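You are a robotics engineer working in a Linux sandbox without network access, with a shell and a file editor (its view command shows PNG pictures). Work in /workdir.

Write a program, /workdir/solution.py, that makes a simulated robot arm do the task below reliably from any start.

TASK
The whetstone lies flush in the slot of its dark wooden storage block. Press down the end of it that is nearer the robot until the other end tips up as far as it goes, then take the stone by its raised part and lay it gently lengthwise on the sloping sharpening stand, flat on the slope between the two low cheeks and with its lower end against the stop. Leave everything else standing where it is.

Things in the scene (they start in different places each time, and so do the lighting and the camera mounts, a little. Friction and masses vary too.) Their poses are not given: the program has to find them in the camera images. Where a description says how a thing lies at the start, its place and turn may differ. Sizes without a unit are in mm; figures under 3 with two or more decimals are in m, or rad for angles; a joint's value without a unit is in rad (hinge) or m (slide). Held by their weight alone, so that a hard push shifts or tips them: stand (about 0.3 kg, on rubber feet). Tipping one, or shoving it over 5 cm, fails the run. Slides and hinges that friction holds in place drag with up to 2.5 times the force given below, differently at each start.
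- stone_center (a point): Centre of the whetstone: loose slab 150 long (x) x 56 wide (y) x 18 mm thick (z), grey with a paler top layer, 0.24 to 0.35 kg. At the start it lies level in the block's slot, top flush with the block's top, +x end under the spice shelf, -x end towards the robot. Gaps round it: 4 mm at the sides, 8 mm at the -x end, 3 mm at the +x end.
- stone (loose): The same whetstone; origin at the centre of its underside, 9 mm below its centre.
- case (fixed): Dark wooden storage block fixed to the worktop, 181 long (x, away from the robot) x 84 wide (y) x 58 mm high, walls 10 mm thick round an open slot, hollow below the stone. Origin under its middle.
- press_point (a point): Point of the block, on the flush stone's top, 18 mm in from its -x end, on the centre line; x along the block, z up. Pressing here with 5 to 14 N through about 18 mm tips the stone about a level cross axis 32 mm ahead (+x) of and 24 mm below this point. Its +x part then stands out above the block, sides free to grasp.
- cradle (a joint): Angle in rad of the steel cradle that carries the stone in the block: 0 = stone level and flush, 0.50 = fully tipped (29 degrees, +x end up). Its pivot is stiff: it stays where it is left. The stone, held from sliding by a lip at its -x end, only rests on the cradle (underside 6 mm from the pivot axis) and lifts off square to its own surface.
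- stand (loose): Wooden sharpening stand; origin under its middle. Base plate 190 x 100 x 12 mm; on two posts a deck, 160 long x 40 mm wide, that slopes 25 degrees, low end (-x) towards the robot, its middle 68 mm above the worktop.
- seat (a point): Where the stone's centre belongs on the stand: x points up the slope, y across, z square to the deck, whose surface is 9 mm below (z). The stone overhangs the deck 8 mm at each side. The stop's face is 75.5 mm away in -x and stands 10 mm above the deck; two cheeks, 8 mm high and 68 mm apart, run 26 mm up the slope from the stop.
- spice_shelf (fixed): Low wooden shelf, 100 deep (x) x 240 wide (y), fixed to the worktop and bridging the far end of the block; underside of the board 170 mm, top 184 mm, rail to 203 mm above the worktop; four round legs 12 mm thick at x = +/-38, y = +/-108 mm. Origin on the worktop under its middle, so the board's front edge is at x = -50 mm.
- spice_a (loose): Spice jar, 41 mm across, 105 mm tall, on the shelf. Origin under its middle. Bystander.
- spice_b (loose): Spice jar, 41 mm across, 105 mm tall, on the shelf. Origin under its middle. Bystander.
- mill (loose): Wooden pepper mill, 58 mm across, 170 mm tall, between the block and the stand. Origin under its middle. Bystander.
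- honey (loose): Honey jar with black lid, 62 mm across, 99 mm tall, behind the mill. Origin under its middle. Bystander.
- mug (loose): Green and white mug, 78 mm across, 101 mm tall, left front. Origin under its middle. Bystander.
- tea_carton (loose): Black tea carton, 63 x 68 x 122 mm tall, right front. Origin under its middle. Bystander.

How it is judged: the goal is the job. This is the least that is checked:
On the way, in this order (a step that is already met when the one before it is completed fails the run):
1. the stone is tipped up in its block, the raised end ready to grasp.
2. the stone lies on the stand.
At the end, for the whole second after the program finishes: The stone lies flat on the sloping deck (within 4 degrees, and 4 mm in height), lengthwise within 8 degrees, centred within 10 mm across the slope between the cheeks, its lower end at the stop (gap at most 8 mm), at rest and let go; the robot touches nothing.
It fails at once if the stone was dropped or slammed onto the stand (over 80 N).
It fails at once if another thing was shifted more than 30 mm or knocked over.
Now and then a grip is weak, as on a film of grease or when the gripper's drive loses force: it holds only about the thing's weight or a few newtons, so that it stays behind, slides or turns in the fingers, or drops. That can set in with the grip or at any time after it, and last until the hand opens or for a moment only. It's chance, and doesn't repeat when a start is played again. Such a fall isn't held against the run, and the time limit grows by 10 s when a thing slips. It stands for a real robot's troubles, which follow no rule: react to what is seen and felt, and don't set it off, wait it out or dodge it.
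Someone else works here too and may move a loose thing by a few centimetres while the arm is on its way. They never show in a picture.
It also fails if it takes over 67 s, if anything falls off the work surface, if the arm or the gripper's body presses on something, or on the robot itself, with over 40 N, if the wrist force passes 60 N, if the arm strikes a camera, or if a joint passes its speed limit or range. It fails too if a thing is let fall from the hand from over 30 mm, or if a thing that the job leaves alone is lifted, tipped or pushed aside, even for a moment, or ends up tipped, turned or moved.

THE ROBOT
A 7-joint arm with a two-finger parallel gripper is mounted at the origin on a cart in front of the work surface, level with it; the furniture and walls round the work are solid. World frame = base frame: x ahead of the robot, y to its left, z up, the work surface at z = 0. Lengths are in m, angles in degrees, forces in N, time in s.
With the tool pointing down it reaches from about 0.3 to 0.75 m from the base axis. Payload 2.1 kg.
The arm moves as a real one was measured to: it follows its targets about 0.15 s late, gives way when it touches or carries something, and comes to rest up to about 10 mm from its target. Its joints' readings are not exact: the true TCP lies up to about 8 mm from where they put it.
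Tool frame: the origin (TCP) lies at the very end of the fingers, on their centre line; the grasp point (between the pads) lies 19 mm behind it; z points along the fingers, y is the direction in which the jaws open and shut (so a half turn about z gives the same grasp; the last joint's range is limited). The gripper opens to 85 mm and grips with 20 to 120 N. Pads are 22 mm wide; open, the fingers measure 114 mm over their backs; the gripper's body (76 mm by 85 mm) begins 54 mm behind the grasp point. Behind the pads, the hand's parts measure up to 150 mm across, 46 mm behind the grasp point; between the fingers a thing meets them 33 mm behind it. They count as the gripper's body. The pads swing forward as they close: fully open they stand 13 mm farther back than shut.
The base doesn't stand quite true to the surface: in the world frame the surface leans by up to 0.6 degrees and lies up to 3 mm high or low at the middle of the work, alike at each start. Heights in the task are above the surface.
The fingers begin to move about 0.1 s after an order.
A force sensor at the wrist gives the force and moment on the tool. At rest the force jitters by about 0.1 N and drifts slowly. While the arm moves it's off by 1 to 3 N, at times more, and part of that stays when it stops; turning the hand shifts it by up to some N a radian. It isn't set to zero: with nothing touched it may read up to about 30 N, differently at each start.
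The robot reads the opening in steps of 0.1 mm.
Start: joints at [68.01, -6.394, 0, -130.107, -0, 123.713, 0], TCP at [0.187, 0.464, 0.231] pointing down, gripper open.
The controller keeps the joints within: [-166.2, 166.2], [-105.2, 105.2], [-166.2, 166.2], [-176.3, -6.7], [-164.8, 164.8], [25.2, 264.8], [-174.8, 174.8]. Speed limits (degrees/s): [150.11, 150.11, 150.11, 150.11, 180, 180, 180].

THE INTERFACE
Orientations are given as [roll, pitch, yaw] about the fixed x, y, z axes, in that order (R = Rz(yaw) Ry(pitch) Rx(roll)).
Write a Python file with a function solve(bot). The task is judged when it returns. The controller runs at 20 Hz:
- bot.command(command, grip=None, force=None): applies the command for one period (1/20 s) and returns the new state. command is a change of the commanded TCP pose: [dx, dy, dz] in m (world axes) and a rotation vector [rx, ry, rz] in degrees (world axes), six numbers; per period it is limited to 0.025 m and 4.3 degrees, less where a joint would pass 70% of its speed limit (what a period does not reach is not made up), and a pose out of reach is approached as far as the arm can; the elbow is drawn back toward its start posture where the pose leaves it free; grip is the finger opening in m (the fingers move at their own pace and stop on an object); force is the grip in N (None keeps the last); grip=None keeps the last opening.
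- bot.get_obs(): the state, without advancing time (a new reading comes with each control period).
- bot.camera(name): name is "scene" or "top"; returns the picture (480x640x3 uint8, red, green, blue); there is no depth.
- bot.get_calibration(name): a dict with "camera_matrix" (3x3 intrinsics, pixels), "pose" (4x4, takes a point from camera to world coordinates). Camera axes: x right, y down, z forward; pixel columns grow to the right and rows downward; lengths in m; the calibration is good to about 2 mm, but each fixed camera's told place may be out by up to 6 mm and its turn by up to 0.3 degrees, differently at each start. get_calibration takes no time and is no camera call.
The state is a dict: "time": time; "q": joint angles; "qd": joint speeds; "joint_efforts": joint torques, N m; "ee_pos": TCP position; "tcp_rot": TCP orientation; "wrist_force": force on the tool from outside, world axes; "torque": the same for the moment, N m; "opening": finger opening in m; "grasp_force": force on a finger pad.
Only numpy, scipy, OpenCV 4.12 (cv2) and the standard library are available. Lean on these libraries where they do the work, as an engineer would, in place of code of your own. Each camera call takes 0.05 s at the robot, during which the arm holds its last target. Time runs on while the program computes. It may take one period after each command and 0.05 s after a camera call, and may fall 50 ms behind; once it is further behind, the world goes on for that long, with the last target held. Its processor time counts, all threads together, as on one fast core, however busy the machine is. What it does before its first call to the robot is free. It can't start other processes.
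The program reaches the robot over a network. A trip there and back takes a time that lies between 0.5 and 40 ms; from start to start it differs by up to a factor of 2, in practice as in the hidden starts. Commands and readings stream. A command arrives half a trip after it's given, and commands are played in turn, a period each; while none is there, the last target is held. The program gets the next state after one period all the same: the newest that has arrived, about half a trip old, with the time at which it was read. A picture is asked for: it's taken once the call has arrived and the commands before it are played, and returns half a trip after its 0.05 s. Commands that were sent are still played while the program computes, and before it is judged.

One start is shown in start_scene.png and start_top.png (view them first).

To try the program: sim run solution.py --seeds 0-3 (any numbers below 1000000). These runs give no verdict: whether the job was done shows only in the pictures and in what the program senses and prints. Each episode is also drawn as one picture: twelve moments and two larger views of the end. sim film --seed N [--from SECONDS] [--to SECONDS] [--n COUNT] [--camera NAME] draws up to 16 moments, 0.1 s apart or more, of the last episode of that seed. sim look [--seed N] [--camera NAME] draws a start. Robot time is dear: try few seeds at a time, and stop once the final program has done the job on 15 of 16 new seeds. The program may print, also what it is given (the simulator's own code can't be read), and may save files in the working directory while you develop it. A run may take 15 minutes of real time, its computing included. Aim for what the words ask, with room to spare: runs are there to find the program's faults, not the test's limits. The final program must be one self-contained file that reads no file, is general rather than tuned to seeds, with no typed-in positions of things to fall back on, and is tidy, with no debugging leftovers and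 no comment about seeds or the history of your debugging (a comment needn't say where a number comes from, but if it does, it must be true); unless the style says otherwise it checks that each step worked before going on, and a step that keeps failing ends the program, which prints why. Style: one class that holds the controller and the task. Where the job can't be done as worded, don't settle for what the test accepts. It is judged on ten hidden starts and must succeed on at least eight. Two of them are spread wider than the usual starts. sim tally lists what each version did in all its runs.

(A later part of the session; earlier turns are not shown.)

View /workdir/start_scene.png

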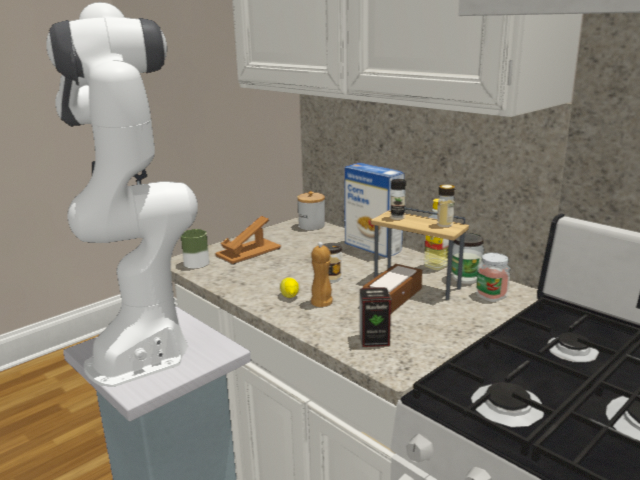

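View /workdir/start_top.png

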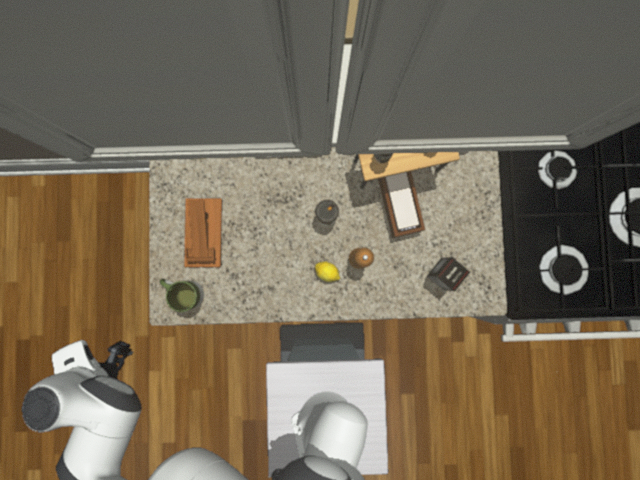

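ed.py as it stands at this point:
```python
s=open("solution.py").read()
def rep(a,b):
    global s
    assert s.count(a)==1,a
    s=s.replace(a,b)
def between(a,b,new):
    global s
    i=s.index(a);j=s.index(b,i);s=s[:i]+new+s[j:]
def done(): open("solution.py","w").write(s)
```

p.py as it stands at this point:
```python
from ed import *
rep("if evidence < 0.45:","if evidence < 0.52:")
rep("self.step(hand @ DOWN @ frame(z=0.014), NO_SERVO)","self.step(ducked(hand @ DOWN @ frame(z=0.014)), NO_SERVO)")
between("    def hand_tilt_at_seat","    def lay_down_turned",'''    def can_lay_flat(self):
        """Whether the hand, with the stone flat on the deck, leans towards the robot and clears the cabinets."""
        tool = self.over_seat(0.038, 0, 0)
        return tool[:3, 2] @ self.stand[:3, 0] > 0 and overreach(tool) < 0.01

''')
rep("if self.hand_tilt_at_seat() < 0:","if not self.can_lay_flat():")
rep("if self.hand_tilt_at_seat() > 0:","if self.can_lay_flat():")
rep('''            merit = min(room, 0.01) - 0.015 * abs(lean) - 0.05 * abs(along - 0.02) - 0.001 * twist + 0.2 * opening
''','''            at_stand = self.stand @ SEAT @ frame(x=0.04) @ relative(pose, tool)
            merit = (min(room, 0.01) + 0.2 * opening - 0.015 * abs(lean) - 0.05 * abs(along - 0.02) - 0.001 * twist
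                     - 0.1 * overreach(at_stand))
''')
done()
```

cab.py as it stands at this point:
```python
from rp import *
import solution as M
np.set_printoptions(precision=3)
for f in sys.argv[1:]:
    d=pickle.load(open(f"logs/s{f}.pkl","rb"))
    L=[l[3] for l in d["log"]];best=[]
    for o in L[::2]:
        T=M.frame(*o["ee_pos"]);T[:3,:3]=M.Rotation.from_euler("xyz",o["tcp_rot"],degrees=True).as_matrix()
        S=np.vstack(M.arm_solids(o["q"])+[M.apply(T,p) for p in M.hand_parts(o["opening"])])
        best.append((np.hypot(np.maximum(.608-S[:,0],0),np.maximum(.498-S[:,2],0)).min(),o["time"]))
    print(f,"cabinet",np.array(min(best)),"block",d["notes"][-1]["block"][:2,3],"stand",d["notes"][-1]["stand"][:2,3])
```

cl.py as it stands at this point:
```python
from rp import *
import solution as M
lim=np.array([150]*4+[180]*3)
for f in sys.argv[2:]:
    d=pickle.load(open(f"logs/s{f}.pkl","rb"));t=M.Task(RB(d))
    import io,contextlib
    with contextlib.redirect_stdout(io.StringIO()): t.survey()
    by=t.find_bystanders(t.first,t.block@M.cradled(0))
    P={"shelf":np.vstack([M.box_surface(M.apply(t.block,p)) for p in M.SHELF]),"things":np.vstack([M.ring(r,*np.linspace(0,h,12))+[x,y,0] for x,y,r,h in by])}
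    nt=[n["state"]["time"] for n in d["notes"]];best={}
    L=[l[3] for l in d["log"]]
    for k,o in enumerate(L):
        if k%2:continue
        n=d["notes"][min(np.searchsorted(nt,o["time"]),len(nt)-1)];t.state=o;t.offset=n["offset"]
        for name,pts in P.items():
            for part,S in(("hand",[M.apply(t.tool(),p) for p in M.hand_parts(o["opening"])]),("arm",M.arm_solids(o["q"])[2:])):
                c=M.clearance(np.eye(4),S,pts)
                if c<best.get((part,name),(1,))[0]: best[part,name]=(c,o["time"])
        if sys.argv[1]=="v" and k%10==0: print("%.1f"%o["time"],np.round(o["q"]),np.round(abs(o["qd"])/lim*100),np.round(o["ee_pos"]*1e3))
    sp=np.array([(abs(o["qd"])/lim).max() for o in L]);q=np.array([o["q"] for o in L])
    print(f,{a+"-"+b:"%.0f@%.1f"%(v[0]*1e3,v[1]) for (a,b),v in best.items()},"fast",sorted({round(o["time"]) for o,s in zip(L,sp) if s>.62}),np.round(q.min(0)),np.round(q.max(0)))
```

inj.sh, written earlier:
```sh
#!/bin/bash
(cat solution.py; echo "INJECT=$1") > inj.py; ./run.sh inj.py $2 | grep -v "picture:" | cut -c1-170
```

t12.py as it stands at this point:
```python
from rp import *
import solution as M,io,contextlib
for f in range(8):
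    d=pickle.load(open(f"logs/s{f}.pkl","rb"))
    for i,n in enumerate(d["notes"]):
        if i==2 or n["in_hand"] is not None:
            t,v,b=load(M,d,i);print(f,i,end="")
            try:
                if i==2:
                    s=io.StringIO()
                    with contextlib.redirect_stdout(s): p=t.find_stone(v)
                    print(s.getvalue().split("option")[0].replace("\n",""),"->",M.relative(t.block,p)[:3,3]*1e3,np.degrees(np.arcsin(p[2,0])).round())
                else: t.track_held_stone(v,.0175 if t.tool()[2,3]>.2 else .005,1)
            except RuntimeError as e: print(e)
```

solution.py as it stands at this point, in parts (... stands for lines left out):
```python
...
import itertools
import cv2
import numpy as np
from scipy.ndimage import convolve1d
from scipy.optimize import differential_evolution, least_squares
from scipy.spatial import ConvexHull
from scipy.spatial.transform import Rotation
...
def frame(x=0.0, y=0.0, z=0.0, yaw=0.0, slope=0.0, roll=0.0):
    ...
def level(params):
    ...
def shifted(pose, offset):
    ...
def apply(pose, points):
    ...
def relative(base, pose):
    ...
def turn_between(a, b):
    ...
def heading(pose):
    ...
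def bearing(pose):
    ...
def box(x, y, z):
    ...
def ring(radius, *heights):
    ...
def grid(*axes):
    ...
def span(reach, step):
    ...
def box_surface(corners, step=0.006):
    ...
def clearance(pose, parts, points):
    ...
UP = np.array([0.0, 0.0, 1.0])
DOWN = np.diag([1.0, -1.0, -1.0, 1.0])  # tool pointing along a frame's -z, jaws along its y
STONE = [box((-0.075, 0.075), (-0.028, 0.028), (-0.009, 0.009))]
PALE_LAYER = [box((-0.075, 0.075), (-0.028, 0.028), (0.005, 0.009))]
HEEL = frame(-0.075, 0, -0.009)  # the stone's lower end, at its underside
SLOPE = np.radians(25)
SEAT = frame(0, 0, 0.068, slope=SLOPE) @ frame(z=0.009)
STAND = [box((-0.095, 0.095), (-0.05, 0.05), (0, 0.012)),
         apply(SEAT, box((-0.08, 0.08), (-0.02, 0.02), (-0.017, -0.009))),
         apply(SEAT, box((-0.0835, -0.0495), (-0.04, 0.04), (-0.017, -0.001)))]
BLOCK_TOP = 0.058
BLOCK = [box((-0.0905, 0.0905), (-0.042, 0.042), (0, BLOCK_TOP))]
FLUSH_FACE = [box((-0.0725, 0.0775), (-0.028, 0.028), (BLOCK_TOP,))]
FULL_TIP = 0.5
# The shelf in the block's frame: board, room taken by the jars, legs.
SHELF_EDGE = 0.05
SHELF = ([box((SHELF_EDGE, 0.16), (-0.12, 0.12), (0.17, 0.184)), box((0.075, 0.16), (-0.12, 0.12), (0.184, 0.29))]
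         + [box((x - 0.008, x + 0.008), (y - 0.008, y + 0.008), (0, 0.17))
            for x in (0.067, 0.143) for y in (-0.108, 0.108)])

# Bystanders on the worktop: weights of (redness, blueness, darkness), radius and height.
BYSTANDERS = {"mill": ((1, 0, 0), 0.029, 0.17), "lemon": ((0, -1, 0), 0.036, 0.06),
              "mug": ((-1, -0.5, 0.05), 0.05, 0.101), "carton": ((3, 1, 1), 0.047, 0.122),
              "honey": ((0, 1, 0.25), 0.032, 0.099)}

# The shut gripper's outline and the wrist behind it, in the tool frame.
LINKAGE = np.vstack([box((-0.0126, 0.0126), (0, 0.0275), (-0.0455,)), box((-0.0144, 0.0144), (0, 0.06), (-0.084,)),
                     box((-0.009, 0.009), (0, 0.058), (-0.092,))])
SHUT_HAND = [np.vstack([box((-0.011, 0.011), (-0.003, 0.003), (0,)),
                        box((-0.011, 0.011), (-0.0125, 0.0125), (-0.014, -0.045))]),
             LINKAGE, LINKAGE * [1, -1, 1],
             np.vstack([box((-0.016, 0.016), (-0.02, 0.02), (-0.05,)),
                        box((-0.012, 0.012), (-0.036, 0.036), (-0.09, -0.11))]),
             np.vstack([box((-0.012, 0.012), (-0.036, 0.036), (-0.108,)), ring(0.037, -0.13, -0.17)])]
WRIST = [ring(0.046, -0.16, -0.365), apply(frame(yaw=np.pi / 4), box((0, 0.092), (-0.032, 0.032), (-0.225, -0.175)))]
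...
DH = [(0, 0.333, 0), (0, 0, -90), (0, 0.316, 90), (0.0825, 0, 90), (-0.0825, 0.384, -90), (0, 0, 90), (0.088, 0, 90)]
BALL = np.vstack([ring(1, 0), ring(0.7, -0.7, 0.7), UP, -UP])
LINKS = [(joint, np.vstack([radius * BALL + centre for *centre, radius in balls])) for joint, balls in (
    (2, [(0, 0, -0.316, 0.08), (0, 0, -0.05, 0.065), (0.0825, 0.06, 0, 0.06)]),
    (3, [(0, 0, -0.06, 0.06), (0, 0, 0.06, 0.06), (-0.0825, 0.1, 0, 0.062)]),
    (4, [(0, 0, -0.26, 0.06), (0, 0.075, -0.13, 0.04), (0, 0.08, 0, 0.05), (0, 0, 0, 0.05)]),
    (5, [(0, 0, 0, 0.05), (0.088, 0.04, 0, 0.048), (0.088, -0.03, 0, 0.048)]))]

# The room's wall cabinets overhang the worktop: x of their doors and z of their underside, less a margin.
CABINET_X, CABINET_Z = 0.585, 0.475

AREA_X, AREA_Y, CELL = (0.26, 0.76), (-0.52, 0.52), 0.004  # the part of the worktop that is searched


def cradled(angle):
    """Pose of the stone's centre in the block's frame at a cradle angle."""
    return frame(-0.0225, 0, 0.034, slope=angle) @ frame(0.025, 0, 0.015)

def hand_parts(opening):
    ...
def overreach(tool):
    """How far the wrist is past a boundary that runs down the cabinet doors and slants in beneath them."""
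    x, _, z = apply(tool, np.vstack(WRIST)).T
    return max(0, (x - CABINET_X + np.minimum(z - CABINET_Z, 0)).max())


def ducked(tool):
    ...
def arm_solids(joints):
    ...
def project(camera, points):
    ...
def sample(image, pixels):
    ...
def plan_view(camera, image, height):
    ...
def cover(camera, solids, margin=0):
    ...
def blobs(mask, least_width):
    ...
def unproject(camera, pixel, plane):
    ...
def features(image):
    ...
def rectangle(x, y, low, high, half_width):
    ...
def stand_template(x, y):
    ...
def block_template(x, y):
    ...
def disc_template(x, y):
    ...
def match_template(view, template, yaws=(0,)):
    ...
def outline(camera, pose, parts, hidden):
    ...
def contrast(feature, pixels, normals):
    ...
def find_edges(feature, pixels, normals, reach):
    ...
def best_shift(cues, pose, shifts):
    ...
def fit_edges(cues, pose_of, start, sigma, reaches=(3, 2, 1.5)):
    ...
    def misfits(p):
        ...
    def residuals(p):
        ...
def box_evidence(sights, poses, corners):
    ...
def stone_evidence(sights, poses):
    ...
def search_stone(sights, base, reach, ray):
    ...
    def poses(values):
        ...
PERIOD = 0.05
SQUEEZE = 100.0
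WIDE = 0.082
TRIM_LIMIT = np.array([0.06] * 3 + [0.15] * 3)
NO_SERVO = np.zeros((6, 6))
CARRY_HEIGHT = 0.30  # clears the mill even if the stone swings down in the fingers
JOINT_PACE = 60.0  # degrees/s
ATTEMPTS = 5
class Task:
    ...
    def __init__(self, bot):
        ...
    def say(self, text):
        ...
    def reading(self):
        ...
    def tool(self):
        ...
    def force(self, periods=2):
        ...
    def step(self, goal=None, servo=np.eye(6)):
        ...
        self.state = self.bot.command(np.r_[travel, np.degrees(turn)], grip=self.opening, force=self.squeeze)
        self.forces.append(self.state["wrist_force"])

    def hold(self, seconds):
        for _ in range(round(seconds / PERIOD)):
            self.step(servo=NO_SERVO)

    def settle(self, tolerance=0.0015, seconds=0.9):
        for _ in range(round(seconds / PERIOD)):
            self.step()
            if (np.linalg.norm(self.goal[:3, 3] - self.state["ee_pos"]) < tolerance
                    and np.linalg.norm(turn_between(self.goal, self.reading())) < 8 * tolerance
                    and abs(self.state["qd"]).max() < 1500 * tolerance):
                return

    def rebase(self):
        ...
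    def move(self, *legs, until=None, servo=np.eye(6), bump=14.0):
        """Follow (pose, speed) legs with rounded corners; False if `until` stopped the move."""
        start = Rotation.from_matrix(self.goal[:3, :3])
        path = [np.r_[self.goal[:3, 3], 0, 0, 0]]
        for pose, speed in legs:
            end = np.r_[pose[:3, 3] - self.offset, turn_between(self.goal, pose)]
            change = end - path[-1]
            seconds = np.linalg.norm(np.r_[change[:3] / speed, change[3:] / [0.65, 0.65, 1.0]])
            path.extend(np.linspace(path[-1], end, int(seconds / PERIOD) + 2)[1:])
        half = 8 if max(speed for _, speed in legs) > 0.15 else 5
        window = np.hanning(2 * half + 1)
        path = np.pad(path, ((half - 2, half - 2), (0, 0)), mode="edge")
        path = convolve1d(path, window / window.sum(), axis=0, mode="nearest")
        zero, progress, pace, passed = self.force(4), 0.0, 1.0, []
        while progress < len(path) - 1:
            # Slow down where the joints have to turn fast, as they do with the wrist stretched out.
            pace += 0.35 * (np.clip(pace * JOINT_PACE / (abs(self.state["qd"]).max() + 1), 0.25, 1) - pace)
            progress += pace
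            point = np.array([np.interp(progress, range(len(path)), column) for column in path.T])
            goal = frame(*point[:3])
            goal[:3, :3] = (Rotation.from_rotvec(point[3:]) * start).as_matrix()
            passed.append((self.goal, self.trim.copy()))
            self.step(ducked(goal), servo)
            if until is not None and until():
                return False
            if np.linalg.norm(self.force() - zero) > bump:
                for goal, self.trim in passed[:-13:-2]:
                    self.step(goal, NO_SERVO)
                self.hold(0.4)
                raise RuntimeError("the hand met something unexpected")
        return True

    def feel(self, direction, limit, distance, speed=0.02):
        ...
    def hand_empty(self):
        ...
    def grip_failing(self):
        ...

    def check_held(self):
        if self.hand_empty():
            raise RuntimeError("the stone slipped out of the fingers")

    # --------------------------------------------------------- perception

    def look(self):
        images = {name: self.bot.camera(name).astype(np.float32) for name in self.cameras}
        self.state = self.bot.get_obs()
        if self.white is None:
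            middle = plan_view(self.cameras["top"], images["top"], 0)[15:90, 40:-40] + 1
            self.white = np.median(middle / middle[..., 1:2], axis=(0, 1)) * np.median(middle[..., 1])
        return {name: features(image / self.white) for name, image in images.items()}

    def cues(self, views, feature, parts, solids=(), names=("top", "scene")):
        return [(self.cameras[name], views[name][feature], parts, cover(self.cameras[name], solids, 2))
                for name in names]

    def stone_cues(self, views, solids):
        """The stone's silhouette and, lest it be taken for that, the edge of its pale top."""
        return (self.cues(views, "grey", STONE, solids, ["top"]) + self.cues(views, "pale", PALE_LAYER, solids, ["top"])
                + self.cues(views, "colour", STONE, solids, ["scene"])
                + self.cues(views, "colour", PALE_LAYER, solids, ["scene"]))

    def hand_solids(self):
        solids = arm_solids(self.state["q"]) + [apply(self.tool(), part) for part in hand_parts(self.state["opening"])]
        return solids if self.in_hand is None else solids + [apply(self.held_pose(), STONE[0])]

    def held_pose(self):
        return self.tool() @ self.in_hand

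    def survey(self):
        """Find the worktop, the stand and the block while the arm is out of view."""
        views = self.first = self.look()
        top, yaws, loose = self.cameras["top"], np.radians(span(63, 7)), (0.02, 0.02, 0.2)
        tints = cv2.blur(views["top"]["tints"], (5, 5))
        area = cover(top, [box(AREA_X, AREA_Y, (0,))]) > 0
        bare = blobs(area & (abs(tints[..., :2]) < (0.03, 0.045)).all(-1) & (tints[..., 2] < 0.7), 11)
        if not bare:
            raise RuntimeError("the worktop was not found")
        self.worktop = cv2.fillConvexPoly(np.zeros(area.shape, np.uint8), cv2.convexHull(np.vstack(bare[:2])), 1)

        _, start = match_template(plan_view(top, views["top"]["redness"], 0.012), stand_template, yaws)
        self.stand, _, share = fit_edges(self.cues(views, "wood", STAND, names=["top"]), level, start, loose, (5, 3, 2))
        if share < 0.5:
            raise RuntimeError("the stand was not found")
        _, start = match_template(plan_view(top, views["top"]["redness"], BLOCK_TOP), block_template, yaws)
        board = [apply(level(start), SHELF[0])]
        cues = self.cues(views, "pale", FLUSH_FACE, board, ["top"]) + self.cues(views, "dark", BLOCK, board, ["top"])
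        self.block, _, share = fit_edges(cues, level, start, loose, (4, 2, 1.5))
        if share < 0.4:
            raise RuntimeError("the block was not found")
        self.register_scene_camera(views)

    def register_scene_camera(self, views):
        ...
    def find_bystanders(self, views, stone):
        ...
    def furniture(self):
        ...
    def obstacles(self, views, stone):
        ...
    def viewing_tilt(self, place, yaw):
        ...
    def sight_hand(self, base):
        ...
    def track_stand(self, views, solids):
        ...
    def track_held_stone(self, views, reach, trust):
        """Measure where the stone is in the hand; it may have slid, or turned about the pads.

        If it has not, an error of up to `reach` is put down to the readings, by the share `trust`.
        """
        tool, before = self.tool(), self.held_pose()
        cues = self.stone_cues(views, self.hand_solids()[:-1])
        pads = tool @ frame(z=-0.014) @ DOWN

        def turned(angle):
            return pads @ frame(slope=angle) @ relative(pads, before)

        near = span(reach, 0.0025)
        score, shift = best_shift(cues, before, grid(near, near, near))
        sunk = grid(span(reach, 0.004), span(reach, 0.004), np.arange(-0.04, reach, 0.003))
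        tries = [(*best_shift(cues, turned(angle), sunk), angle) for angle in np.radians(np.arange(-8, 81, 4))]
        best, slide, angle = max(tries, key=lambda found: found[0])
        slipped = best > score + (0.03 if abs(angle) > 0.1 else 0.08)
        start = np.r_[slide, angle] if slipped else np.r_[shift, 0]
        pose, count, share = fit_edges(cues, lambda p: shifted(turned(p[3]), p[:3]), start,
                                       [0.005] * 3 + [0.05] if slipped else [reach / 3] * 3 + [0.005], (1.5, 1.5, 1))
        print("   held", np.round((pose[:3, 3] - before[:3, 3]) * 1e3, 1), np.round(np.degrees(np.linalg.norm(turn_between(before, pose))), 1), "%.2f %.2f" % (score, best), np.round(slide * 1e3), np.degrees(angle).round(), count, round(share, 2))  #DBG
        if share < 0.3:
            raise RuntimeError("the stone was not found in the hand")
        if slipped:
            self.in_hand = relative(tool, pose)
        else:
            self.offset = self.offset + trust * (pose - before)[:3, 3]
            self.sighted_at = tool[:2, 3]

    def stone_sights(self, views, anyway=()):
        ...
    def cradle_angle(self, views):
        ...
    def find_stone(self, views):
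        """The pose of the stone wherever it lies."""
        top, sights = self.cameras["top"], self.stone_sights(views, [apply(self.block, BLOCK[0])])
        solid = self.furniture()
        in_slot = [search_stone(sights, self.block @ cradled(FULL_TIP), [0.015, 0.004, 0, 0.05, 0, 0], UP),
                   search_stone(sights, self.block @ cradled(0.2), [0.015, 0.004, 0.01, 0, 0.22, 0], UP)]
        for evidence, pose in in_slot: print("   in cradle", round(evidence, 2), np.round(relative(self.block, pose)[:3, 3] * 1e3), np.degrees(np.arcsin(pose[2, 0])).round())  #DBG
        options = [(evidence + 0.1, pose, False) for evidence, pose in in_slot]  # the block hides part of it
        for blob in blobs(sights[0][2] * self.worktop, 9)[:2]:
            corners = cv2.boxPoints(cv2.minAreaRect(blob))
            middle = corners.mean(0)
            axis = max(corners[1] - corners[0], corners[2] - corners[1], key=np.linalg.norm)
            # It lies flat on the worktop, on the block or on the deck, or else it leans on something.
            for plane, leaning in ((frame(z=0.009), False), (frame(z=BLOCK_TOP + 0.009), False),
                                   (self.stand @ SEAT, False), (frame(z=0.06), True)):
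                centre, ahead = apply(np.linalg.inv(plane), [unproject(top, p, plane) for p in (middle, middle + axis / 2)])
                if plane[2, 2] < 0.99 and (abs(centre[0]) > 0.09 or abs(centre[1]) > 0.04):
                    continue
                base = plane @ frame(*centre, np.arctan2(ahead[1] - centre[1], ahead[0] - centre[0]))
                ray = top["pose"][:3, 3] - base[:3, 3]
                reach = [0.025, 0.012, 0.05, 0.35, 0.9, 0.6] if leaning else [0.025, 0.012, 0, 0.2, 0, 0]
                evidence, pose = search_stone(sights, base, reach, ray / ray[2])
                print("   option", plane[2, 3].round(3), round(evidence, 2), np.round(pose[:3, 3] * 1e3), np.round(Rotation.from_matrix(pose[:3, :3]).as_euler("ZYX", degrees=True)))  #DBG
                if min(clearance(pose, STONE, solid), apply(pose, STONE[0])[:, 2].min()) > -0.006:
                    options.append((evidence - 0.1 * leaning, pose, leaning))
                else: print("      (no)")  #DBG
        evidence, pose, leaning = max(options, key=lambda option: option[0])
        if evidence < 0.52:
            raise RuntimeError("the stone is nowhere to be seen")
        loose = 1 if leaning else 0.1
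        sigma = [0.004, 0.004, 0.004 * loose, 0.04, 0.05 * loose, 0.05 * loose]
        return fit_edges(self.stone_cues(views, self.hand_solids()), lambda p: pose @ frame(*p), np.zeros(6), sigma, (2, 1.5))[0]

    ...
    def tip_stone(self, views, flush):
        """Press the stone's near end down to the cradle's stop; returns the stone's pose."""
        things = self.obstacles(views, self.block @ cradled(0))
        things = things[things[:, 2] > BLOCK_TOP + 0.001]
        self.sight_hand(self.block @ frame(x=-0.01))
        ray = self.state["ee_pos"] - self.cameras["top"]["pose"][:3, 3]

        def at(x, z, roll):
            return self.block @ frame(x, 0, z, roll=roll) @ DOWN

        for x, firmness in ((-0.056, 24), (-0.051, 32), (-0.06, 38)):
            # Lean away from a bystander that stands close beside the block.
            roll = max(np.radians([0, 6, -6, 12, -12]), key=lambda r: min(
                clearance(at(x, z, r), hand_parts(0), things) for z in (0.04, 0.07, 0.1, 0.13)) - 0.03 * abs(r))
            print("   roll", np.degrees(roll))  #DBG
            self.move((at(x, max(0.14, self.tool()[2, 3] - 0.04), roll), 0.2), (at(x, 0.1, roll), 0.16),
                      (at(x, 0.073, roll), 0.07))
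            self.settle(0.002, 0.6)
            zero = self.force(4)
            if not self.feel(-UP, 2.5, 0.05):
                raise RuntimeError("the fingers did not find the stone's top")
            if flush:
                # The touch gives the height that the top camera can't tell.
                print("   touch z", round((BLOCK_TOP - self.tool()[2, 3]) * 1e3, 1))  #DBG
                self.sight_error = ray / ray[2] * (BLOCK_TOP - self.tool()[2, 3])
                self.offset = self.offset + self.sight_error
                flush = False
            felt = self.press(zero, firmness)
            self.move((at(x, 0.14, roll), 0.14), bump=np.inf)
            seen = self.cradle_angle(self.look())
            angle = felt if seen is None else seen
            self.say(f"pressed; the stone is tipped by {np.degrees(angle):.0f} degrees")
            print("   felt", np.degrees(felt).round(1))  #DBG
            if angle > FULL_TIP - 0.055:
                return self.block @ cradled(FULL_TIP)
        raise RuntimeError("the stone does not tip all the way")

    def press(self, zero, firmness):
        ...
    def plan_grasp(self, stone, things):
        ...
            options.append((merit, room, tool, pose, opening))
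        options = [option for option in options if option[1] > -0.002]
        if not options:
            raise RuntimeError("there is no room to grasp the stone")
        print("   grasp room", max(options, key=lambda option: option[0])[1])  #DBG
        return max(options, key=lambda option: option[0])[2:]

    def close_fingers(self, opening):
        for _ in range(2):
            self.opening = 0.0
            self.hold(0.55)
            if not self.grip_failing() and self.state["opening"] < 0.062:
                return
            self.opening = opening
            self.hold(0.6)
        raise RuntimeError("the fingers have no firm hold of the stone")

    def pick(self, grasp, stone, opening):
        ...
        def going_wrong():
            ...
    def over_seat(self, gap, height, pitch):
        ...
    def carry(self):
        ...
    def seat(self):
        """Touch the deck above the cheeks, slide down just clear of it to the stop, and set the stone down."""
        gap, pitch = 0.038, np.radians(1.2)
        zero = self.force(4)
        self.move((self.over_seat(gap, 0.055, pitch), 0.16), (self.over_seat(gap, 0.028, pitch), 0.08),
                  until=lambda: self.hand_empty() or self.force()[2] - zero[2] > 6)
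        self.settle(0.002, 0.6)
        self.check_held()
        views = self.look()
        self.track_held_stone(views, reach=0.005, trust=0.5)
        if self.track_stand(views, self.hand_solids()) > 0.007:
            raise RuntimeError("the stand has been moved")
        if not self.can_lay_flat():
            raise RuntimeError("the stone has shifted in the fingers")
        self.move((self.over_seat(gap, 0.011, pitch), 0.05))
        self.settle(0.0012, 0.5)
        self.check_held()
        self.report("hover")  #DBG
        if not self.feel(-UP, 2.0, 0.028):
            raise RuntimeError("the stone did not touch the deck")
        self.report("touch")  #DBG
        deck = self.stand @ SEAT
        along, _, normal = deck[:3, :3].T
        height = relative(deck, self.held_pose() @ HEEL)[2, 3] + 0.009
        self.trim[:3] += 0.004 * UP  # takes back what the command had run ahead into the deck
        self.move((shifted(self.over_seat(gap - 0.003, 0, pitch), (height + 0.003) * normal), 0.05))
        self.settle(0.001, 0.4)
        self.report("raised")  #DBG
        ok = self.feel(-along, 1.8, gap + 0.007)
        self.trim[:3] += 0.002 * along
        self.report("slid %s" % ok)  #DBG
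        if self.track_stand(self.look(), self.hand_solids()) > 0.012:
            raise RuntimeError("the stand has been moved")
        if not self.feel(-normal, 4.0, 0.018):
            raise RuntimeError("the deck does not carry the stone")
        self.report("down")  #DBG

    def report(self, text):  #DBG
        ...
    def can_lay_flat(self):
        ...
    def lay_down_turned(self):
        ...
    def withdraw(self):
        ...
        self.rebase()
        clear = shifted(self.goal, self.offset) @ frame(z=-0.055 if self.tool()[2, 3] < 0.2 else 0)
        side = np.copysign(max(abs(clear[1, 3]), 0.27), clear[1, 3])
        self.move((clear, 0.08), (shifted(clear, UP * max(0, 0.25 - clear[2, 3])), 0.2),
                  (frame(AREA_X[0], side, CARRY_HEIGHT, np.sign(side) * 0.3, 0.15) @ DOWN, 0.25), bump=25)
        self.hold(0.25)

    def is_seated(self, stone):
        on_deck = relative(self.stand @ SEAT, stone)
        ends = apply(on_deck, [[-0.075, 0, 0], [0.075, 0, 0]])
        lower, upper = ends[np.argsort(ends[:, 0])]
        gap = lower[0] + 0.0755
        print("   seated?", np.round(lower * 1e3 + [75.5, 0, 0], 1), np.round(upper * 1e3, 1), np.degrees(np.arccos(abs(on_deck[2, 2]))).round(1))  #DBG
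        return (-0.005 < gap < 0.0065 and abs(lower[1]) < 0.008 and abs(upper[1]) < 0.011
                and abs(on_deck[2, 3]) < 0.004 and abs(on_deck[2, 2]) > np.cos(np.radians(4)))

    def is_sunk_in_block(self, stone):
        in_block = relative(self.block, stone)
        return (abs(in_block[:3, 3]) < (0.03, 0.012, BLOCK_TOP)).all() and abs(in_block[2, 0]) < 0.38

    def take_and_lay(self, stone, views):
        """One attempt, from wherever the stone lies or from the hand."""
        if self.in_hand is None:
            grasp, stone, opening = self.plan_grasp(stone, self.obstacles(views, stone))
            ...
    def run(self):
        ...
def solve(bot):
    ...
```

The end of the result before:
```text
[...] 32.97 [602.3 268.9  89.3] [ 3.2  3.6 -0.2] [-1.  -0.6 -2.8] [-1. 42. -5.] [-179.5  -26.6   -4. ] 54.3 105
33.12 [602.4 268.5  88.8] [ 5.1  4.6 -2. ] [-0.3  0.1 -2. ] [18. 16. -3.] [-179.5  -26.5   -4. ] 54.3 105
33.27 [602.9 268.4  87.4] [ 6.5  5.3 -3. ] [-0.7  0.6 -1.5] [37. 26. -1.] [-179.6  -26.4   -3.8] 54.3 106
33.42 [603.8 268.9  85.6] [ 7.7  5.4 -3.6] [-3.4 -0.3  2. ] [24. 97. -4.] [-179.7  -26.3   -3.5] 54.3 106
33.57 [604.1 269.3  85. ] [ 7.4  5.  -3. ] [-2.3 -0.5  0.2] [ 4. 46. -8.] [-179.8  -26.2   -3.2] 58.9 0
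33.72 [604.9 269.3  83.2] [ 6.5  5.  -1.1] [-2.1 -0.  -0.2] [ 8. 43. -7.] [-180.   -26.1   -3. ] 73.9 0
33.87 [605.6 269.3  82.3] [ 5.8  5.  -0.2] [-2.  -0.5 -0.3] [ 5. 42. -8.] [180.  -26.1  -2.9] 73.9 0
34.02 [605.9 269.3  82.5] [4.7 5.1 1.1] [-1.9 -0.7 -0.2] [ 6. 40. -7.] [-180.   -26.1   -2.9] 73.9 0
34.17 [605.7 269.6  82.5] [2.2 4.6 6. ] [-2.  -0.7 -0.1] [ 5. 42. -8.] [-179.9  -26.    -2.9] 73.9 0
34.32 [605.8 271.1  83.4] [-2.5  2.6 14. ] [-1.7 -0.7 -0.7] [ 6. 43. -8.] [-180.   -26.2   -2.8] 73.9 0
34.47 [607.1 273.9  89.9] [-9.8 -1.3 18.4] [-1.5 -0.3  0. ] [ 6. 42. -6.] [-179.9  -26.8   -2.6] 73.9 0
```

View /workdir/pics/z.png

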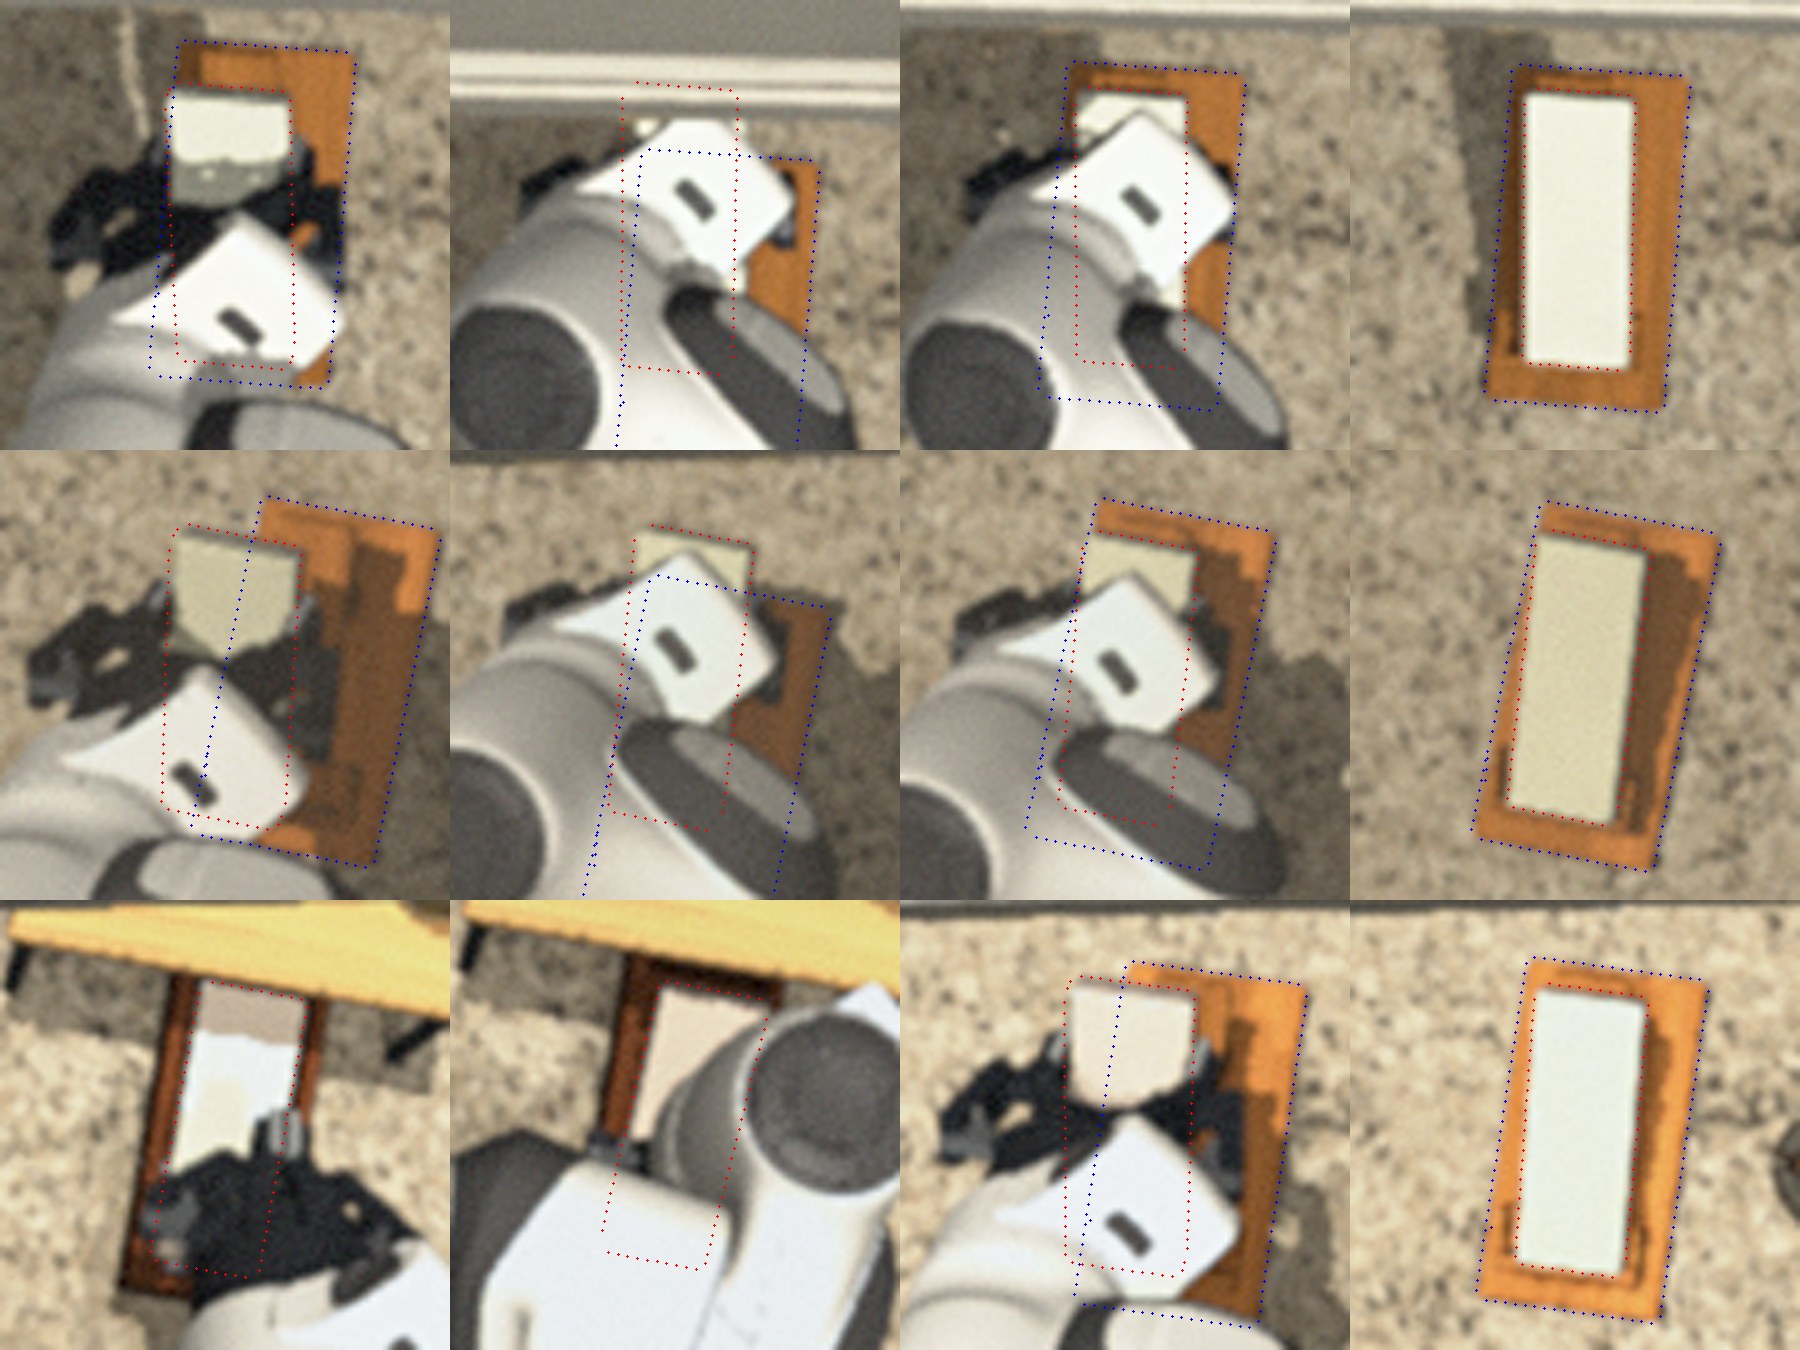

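```bash
cd /workdir && cat > p.py <<'E'
from ed import *
between("# The room's wall cabinets","AREA_X, AREA_Y",'''# The room's wall cabinets, which overhang the worktop, and the room that the wrist leaves them.
CABINETS = box((0.605, 0.9), (-0.55, 0.55), (0.495, 0.9))
CABINET_MARGIN = 0.02

''')
rep('''    x, _, z = apply(tool, np.vstack(WRIST)).T
    return max(0, (x - CABINET_X + np.minimum(z - CABINET_Z, 0)).max())''','''    x, _, z = (apply(tool, np.vstack(WRIST)) - CABINETS[0] + CABINET_MARGIN).T
    return max(0, (x + np.minimum(z, 0)).max())''')
rep('''cover(self.cameras[name], solids, 2))
                for name''','''cover(self.cameras[name], [CABINETS, *solids], 2))
                for name''')
between("        near = span(reach, 0.0025)","        if share < 0.3:\n            raise RuntimeError(\"the stone was not found in the hand",'''        def fit(start, sigma):
            return fit_edges(cues, lambda p: shifted(turned(p[3]), p[:3]), start, sigma, (1.5, 1.5, 1))

        near = span(reach, 0.0025)
        score, shift = best_shift(cues, before, grid(near, near, near))
        sunk = grid(span(reach, 0.004), span(reach, 0.004), np.arange(-0.04, reach, 0.003))
        tries = [(*best_shift(cues, turned(angle), sunk), angle) for angle in np.radians(np.arange(-8, 81, 4))]
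        best, slide, angle = max(tries, key=lambda found: found[0])
        firm = fit(np.r_[trust * shift, 0], [reach / 3] * 3 + [0.005])
        loose = fit(np.r_[slide, angle], [0.005] * 3 + [0.05])
        slipped = best > score + 0.08 or (abs(angle) > 0.1 and loose[2] > firm[2] + 0.08)
        pose, _, share = loose if slipped else firm
        print("   held", np.round((pose[:3, 3] - before[:3, 3]) * 1e3, 1), np.round(np.degrees(np.linalg.norm(turn_between(before, pose))), 1), "%.2f %.2f" % (score, best), np.round(slide * 1e3), np.degrees(angle).round(), firm[1], loose[1], round(firm[2], 2), round(loose[2], 2), np.degrees(np.linalg.norm(turn_between(before, loose[0]))).round())  #DBG
''')
done()
E
python3 p.py; sed -i 's/for f in range(8)/for f in sys.argv[1:]/; s/if i==2 or n/if n/' t12.py; python3 t12.py 0 1 2 3 4 5 6 7 117 122
```

```text
0 4   held [ 4.9 -0.7 -1.8] 0.1 0.76 0.76 [ 4.  0. -4.] 0.0 83 96 0.81 0.91 1.0
0 5   held [-0.  -4.7  2.2] 0.1 0.85 0.82 [ 0. -4. -4.] -4.0 86 89 0.86 0.87 1.0
0 6   held [ 0.9 -1.5  1.9] 0.1 0.85 0.85 [ 0. -4.  2.] 0.0 84 76 0.8 0.75 1.0
1 4   held [4.  5.6 1. ] 9.6 0.69 0.71 [4. 8. 8.] 12.0 74 86 0.53 0.68 10.0
1 5   held [ 4.6 -0.9  0.8] 8.2 0.69 0.76 [4. 0. 2.] 8.0 88 105 0.62 0.79 8.0
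1 6   held [-1.   3.1 -3.2] 0.1 0.82 0.79 [ 0.  4. -4.] 0.0 89 89 0.63 0.63 2.0
2 5   held [ 0.6 -0.1 -9.7] 0.2 0.69 0.73 [ 0.  4. -7.] 4.0 81 91 0.67 0.78 3.0
2 6   held [ 5.2 -1.1  1. ] 0.2 0.82 0.85 [0. 0. 2.] 4.0 60 55 0.68 0.67 5.0
2 7   held [-2.3 -5.   2.5] 0.1 0.91 0.90 [ 4.  4. -1.] 0.0 58 80 0.62 0.94 4.0
3 3   held [ 34.6   0.1 -21.3] 50.9 0.45 0.77 [ 8.  8. -7.] 52.0 35 82 0.22 0.81 51.0
3 6   held [ 0.1 -0.4  1. ] 0.0 0.76 0.75 [ 0.  0. -1.] 0.0 95 98 0.72 0.74 0.0
3 7   held [ 0.2 -0.3 -1.2] 0.1 0.87 0.87 [ 0.  0. -4.] 0.0 112 117 0.92 0.94 1.0
3 8   held [ 0.6 -0.4 -0.5] 0.1 0.92 0.92 [ 0.  0. -4.] 0.0 95 100 0.79 0.82 3.0
4 3   held [ 3.8 -1.3 -3.8] 0.1 0.67 0.68 [ 4. -4. -7.] -4.0 88 92 0.78 0.79 3.0
5 3   held [ 36.9   2.3 -17.4] 58.9 0.32 0.80 [ 4.  8. -4.] 60.0 37 74 0.21 0.77 59.0
5 6   held [-3.2  1.   1.7] 0.1 0.76 0.77 [ 0.  0. -1.] -4.0 97 96 0.68 0.67 3.0
5 7   held [ 2.3 -1.5 -0.6] 0.0 0.89 0.87 [ 4.  0. -4.] 0.0 120 120 0.93 0.93 0.0
5 8   held [ 3.4  0.3 -0.7] 0.1 0.91 0.89 [ 4.  0. -1.] 0.0 107 108 0.83 0.82 4.0
6 5   held [ 4.2  2.6 -5. ] 0.2 0.67 0.63 [ 4.  0. -1.] 4.0 99 99 0.78 0.78 1.0
6 6   held [-1.5 -2.  -0.1] 0.2 0.70 0.70 [0. 0. 2.] 4.0 103 99 0.84 0.82 2.0
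6 7   held [ 2.7 -0.5 -0.6] 0.2 0.70 0.70 [ 4.  0. -1.] 4.0 68 66 0.59 0.56 3.0
7 3   held [-2.1  8.6  2.3] 0.0 0.80 0.74 [-4.  8.  2.] 0.0 120 118 0.9 0.89 0.0
7 4   held [-2.  -4.9 -1.4] 0.1 0.88 0.89 [ 0. -4.  2.] 4.0 83 83 0.77 0.77 0.0
117 3   held [ 3.9  0.1 -4.2] 0.0 0.77 0.77 [4. 0. 2.] 4.0 66 61 0.61 0.59 2.0
117 4   held [-0.8  0.4 -0.8] 0.0 0.95 0.94 [ 0.  0. -1.] 0.0 49 48 0.74 0.72 0.0
117 5   held [-3.1 -5.1  3. ] 0.1 0.95 0.95 [-4. -4. -4.] -4.0 60 63 0.73 0.77 3.0
122 3   held [ 3.2  0.6 -3.8] 0.1 0.81 0.80 [ 4.  0. -7.] -4.0 96 94 0.86 0.84 3.0
122 4   held [-2.4 -2.  -1.2] 0.1 0.84 0.84 [-4. -4.  2.] 0.0 84 84 0.9 0.9 0.0
122 5   held [ 0.7 -0.1  0.7] 0.1 0.83 0.83 [ 0.  0. -1.] 0.0 96 98 0.86 0.88 1.0
122 6   held [-2.1 -0.2 -1.6] 0.0 0.88 0.87 [-4.  0.  2.] 0.0 81 80 0.95 0.95 0.0
122 7   held [-0.2 -2.1 -0.1] 0.0 0.88 0.88 [ 0. -4.  2.] 0.0 80 77 0.79 0.75 1.0
```

```bash
cd /workdir && cat > p.py <<'E'
from ed import *
rep("        ok = self.feel(-along, 1.8, gap + 0.007)\n","        self.feel(-along, 1.8, gap + 0.007)\n")
rep('self.report("slid %s" % ok)','self.report("slid")')
rep('''            raise RuntimeError("the stand has been moved")
        if not self.feel(-normal''','''            raise RuntimeError("the stand has been moved")
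        if relative(self.stand @ SEAT @ HEEL, self.held_pose() @ HEEL)[0, 3] > 0.012:
            raise RuntimeError("the stone caught on something short of the stop")
        if not self.feel(-normal''')
rep('''                centre, ahead = apply(np.linalg.inv(plane), [unproject(top, p, plane) for p in (middle, middle + axis / 2)])
''','''                points = [unproject(top, pixel, plane) for pixel in (middle, middle + axis / 2)]
                centre, ahead = apply(np.linalg.inv(plane), points)
''')
rep('''        return fit_edges(self.stone_cues(views, self.hand_solids()), lambda p: pose @ frame(*p), np.zeros(6), sigma, (2, 1.5))[0]
''','''        cues = self.stone_cues(views, self.hand_solids())
        return fit_edges(cues, lambda p: pose @ frame(*p), np.zeros(6), sigma, (2, 1.5))[0]
''')
rep('''    def look(self):
''','''    def look(self):
        """Feature maps of both cameras' pictures."""
''')
rep('''names=("top", "scene")):
''','''names=("top", "scene")):
        """Cues for fitting `parts` to a feature, leaving out what lies behind `solids` or the cabinets."""
''')
rep('''    def hand_solids(self):
''','''    def hand_solids(self):
        """The arm, the hand and, last, the stone if it is held."""
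''')
rep('''    def close_fingers(self, opening):
''','''    def close_fingers(self, opening):
        """Grip the stone; if the hold is weak, open and grip once more."""
''')
rep('''    def is_seated(self, stone):
''','''    def is_seated(self, stone):
        """Whether the stone lies flat and lengthwise between the cheeks, against the stop."""
''')
rep('''    def is_sunk_in_block(self, stone):
''','''    def is_sunk_in_block(self, stone):
        """Whether the stone lies too low in its slot to be grasped."""
''')
rep('''    def settle(self, tolerance=0.0015, seconds=0.9):
''','''    def settle(self, tolerance=0.0015, seconds=0.9):
        """Wait until the arm rests at its goal."""
''')
rep('''"""Follow (pose, speed) legs with rounded corners; False if `until` stopped the move."""''','''"""Follow (pose, speed) legs with rounded corners; False if `until` stopped the move.

        A change of force of more than `bump` makes the hand back off and the move fail.
        """''')
rep('''"""Press the stone's near end down to the cradle's stop; returns the stone's pose."""''','''"""Press the stone's near end down to the cradle's stop; returns the stone's pose.

        `flush` says that the stone's top is known to be level with the block's.
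        """''')
rep("# Bystanders on the worktop: weights of (redness, blueness, darkness), radius and height.","# Loose things on the worktop: weights of (redness, blueness, darkness), radius and height.")
done()
E
python3 p.py; cp solution.py work.py; grep -v '#DBG' work.py | cat -s > /tmp/x; python3 - <<'E'
import re
s="".join(l for l in open("work.py") if "#DBG" not in l)
s=re.sub(r"\n\n\n(    def )",r"\n\n\1",s)
open("solution.py","w").write(s)
E
cat > strip.py <<'E'
import re
s="".join(l for l in open("work.py") if "#DBG" not in l)
open("solution.py","w").write(re.sub(r"\n\n\n(    def )",r"\n\n\1",s))
E
sed -i 's/solution.py/work.py/g' ed.py
awk 'length>120{print FILENAME": "FNR}' solution.py; python3 -m pyflakes solution.py 2>&1 | head; python3 - <<'E'
import re,ast
s=open("solution.py").read();t=ast.parse(s)
names={n.name for n in ast.walk(t) if isinstance(n,ast.FunctionDef)}|{n.id for n in ast.walk(t) if isinstance(n,ast.Name) and isinstance(n.ctx,ast.Store)}
print([n for n in names if len(re.findall(r"\b%s\b"%n,s))<2])
for f in ast.walk(t):
    if isinstance(f,ast.FunctionDef):
        st={n.id for n in ast.walk(f) if isinstance(n,ast.Name) and isinstance(n.ctx,ast.Store)}|{a.arg for a in f.args.args};ld={n.id for n in ast.walk(f) if isinstance(n,ast.Name) and isinstance(n.ctx,ast.Load)}
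        if st-ld-{"_","self"}:print(f.name,st-ld)
E
wc -l solution.py; cp work.py /tmp/w.py; sed -i 's/cat solution.py/cat work.py/' inj.sh; ./inj.sh '{"12085":(3.2,99,.0562),"44278":(3.5,.25,.0561)}' 117,122; python3 cab.py 117 122; python3 cl.py q 117 122
```

```text
['__init__']
1086 solution.py
seed 117: ran (50.72 s, 3.08 s of it while the program computed)
  peaks (forces smoothed over 0.04 s; joint_speed as a share of its limit): {'wrist_N': 27.24, 'joint_speed': 0.51}; upsets: ['stand was moved 29 mm at 33.4 s']
  printed:
       hand [-9.8  3.8  0.3] 0.81
       touch z -4.1
       press [-70.5   0.4  38.6] 13.7 [ 2.4  0.5 24.2]
     14.0 s  pressed; the stone is tipped by 32 degrees
       grasp room 0.009649059816982877
     18.5 s  the stone did not come up with the hand
       [injection 21.0-21.1]
       in cradle 0.77 [-8. -1. 59.] 29.0
       in cradle 0.76 [-8. -0. 62.] 24.0
       stand [-0.2  0.1] 0.1 184
       seated? [  18.9 -361.1  -31.9] [  91.8 -380.6  -21.9] 5.1
     22.8 s  the stone is not in its seat yet
       grasp room 0.010039374382137941
     30.7 s  holding the stone
       held [ 5.5 -0.5 -3.2] 0.0 0.77 0.77 [ 4.  0. -1.] 0.0 68 67 0.64 0.63 0.0
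       stand [13.3 26.5] 0.2 113
       held [-1.   0.4 -1.1] 0.0 0.94 0.94 [ 0.  0. -1.] 0.0 50 49 0.76 0.73 1.0
       stand [0.8 0.3] 0.5 71
     39.3 s  hover [42.3  0.9  8. ] [ 0.3 -1.2  0.1]
     40.2 s  touch [37.7 -0.  -1.9] [ 0.  -1.2  0. ]
     41.0 s  raised [37.4  1.1 -1.8] [ 0.1 -1.3  0. ]
     43.1 s  slid [0.8 0.  1.3] [ 0.1 -1.6 -0.2]
       stand [-2.6  0.4] -0.4 73
     44.4 s  down [ 0.7 -1.3 -1.8] [ 0.3 -1.1 -0.1]
       in cradle 0.21 [-6. -4. 60.] 29.0
       in cradle 0.32 [-3.  4. 46.] -1.0
       stand [-1.8 -0.1] 0.4 136
       seated? [ 0.1 -1.5 -0.5] [74.6 -3.3 -0.7] 0.1
     48.7 s  done: the stone lies on the stand against the stop
    KEY 12085
seed 122: ran (62.94 s, 3.26 s of it while the program computed)
  peaks (forces smoothed over 0.04 s; joint_speed as a share of its limit): {'wrist_N': 28.88, 'joint_speed': 0.69}; upsets: ['stand was moved 25 mm at 25.3 s']
  printed:
       hand [-11.5  -1.7   0.8] 0.75
       touch z -4.7
       press [-69.6   0.9  38.3] 15.5 [ 0.4 -0.2 27. ]
     13.9 s  pressed; the stone is tipped by 31 degrees
       grasp room 0.009649059816982877
     19.8 s  holding the stone
       [injection 21.3-21.6]
       held [ 37.1  -1.7 -26.2] 51.1 0.27 0.67 [  8.   4. -10.] 52.0 16 70 0.16 0.8 51.0
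       stand [0.  1.1] 0.1 139
     24.2 s  the stone has turned in the fingers
     27.6 s  heel [26.1 -0.7  1.9] [ -0.1 -64.7   0.3]
       in cradle 0.23 [-9. -4. 59.] 29.0
       in cradle 0.3 [-8. -4. 52.] 3.0
       stand [  4.7 -25.8] -2.0 125
       seated? [ 1.1 18.5  5.3] [75.6 20.6  4.1] 1.0
     35.2 s  the stone is not in its seat yet
       grasp room 0.01074505863340682
       hand [-10.5  -6.8 -10.6] 0.84
     46.1 s  holding the stone
       held [3.  3.  1.8] 0.2 0.78 0.78 [4. 4. 2.] 0.0 89 106 0.7 0.82 2.0
       stand [ 0.3 -0.4] -0.1 137
       held [-2.1  0.3 -3.3] 0.0 0.84 0.80 [-4.  0.  2.] 0.0 104 108 0.91 0.93 1.0
       stand [ 0. -0.] -0.1 91
     52.1 s  hover [44.   1.2  8. ] [ 0.1 -1.4 -0.1]
     52.9 s  touch [38.6 -0.6 -0.2] [-0.2 -1.1  0.1]
     53.7 s  raised [36.   1.4 -0. ] [ 0.  -1.3  0. ]
     55.8 s  slid [ 2.  -0.1  2.9] [ 0.  -1.5 -0.1]
       stand [-0.8  0.4] -0.0 74
     56.9 s  down [ 1.3 -3.7 -0.5] [-0.1 -1.4 -0.3]
       in cradle 0.23 [-8. -4. 59.] 29.0
       in cradle 0.3 [-7. -4. 51.] 3.0
       stand [-1.  -0.3] 0.5 136
       seated? [ 1.2 -5.9 -0.1] [75.7 -3.4  0. ] 0.2
     61.1 s  done: the stone lies on the stand against the stop
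    KEY 44278
2 run
117 cabinet [0.018 8.008] block [ 0.581 -0.183] stand [0.583 0.218]
122 cabinet [ 0.015 32.742] block [ 0.577 -0.191] stand [0.557 0.252]
117 {'hand-shelf': '27@20.3', 'arm-shelf': '30@0.5', 'hand-things': '30@0.5', 'arm-things': '30@0.5'} fast [] [ -42.  -40.  -60. -156.  -65.  117.  -30.] [  68.   25.   52. -116.   24.  186.   78.]
122 {'hand-shelf': '27@19.0', 'arm-shelf': '30@0.5', 'hand-things': '30@0.5', 'arm-things': '30@0.5'} fast [5, 38, 40] [ -48.  -39.  -89. -157.  -71.  118.  -25.] [ 120.   29.   38. -109.   28.  187.  108.]
```

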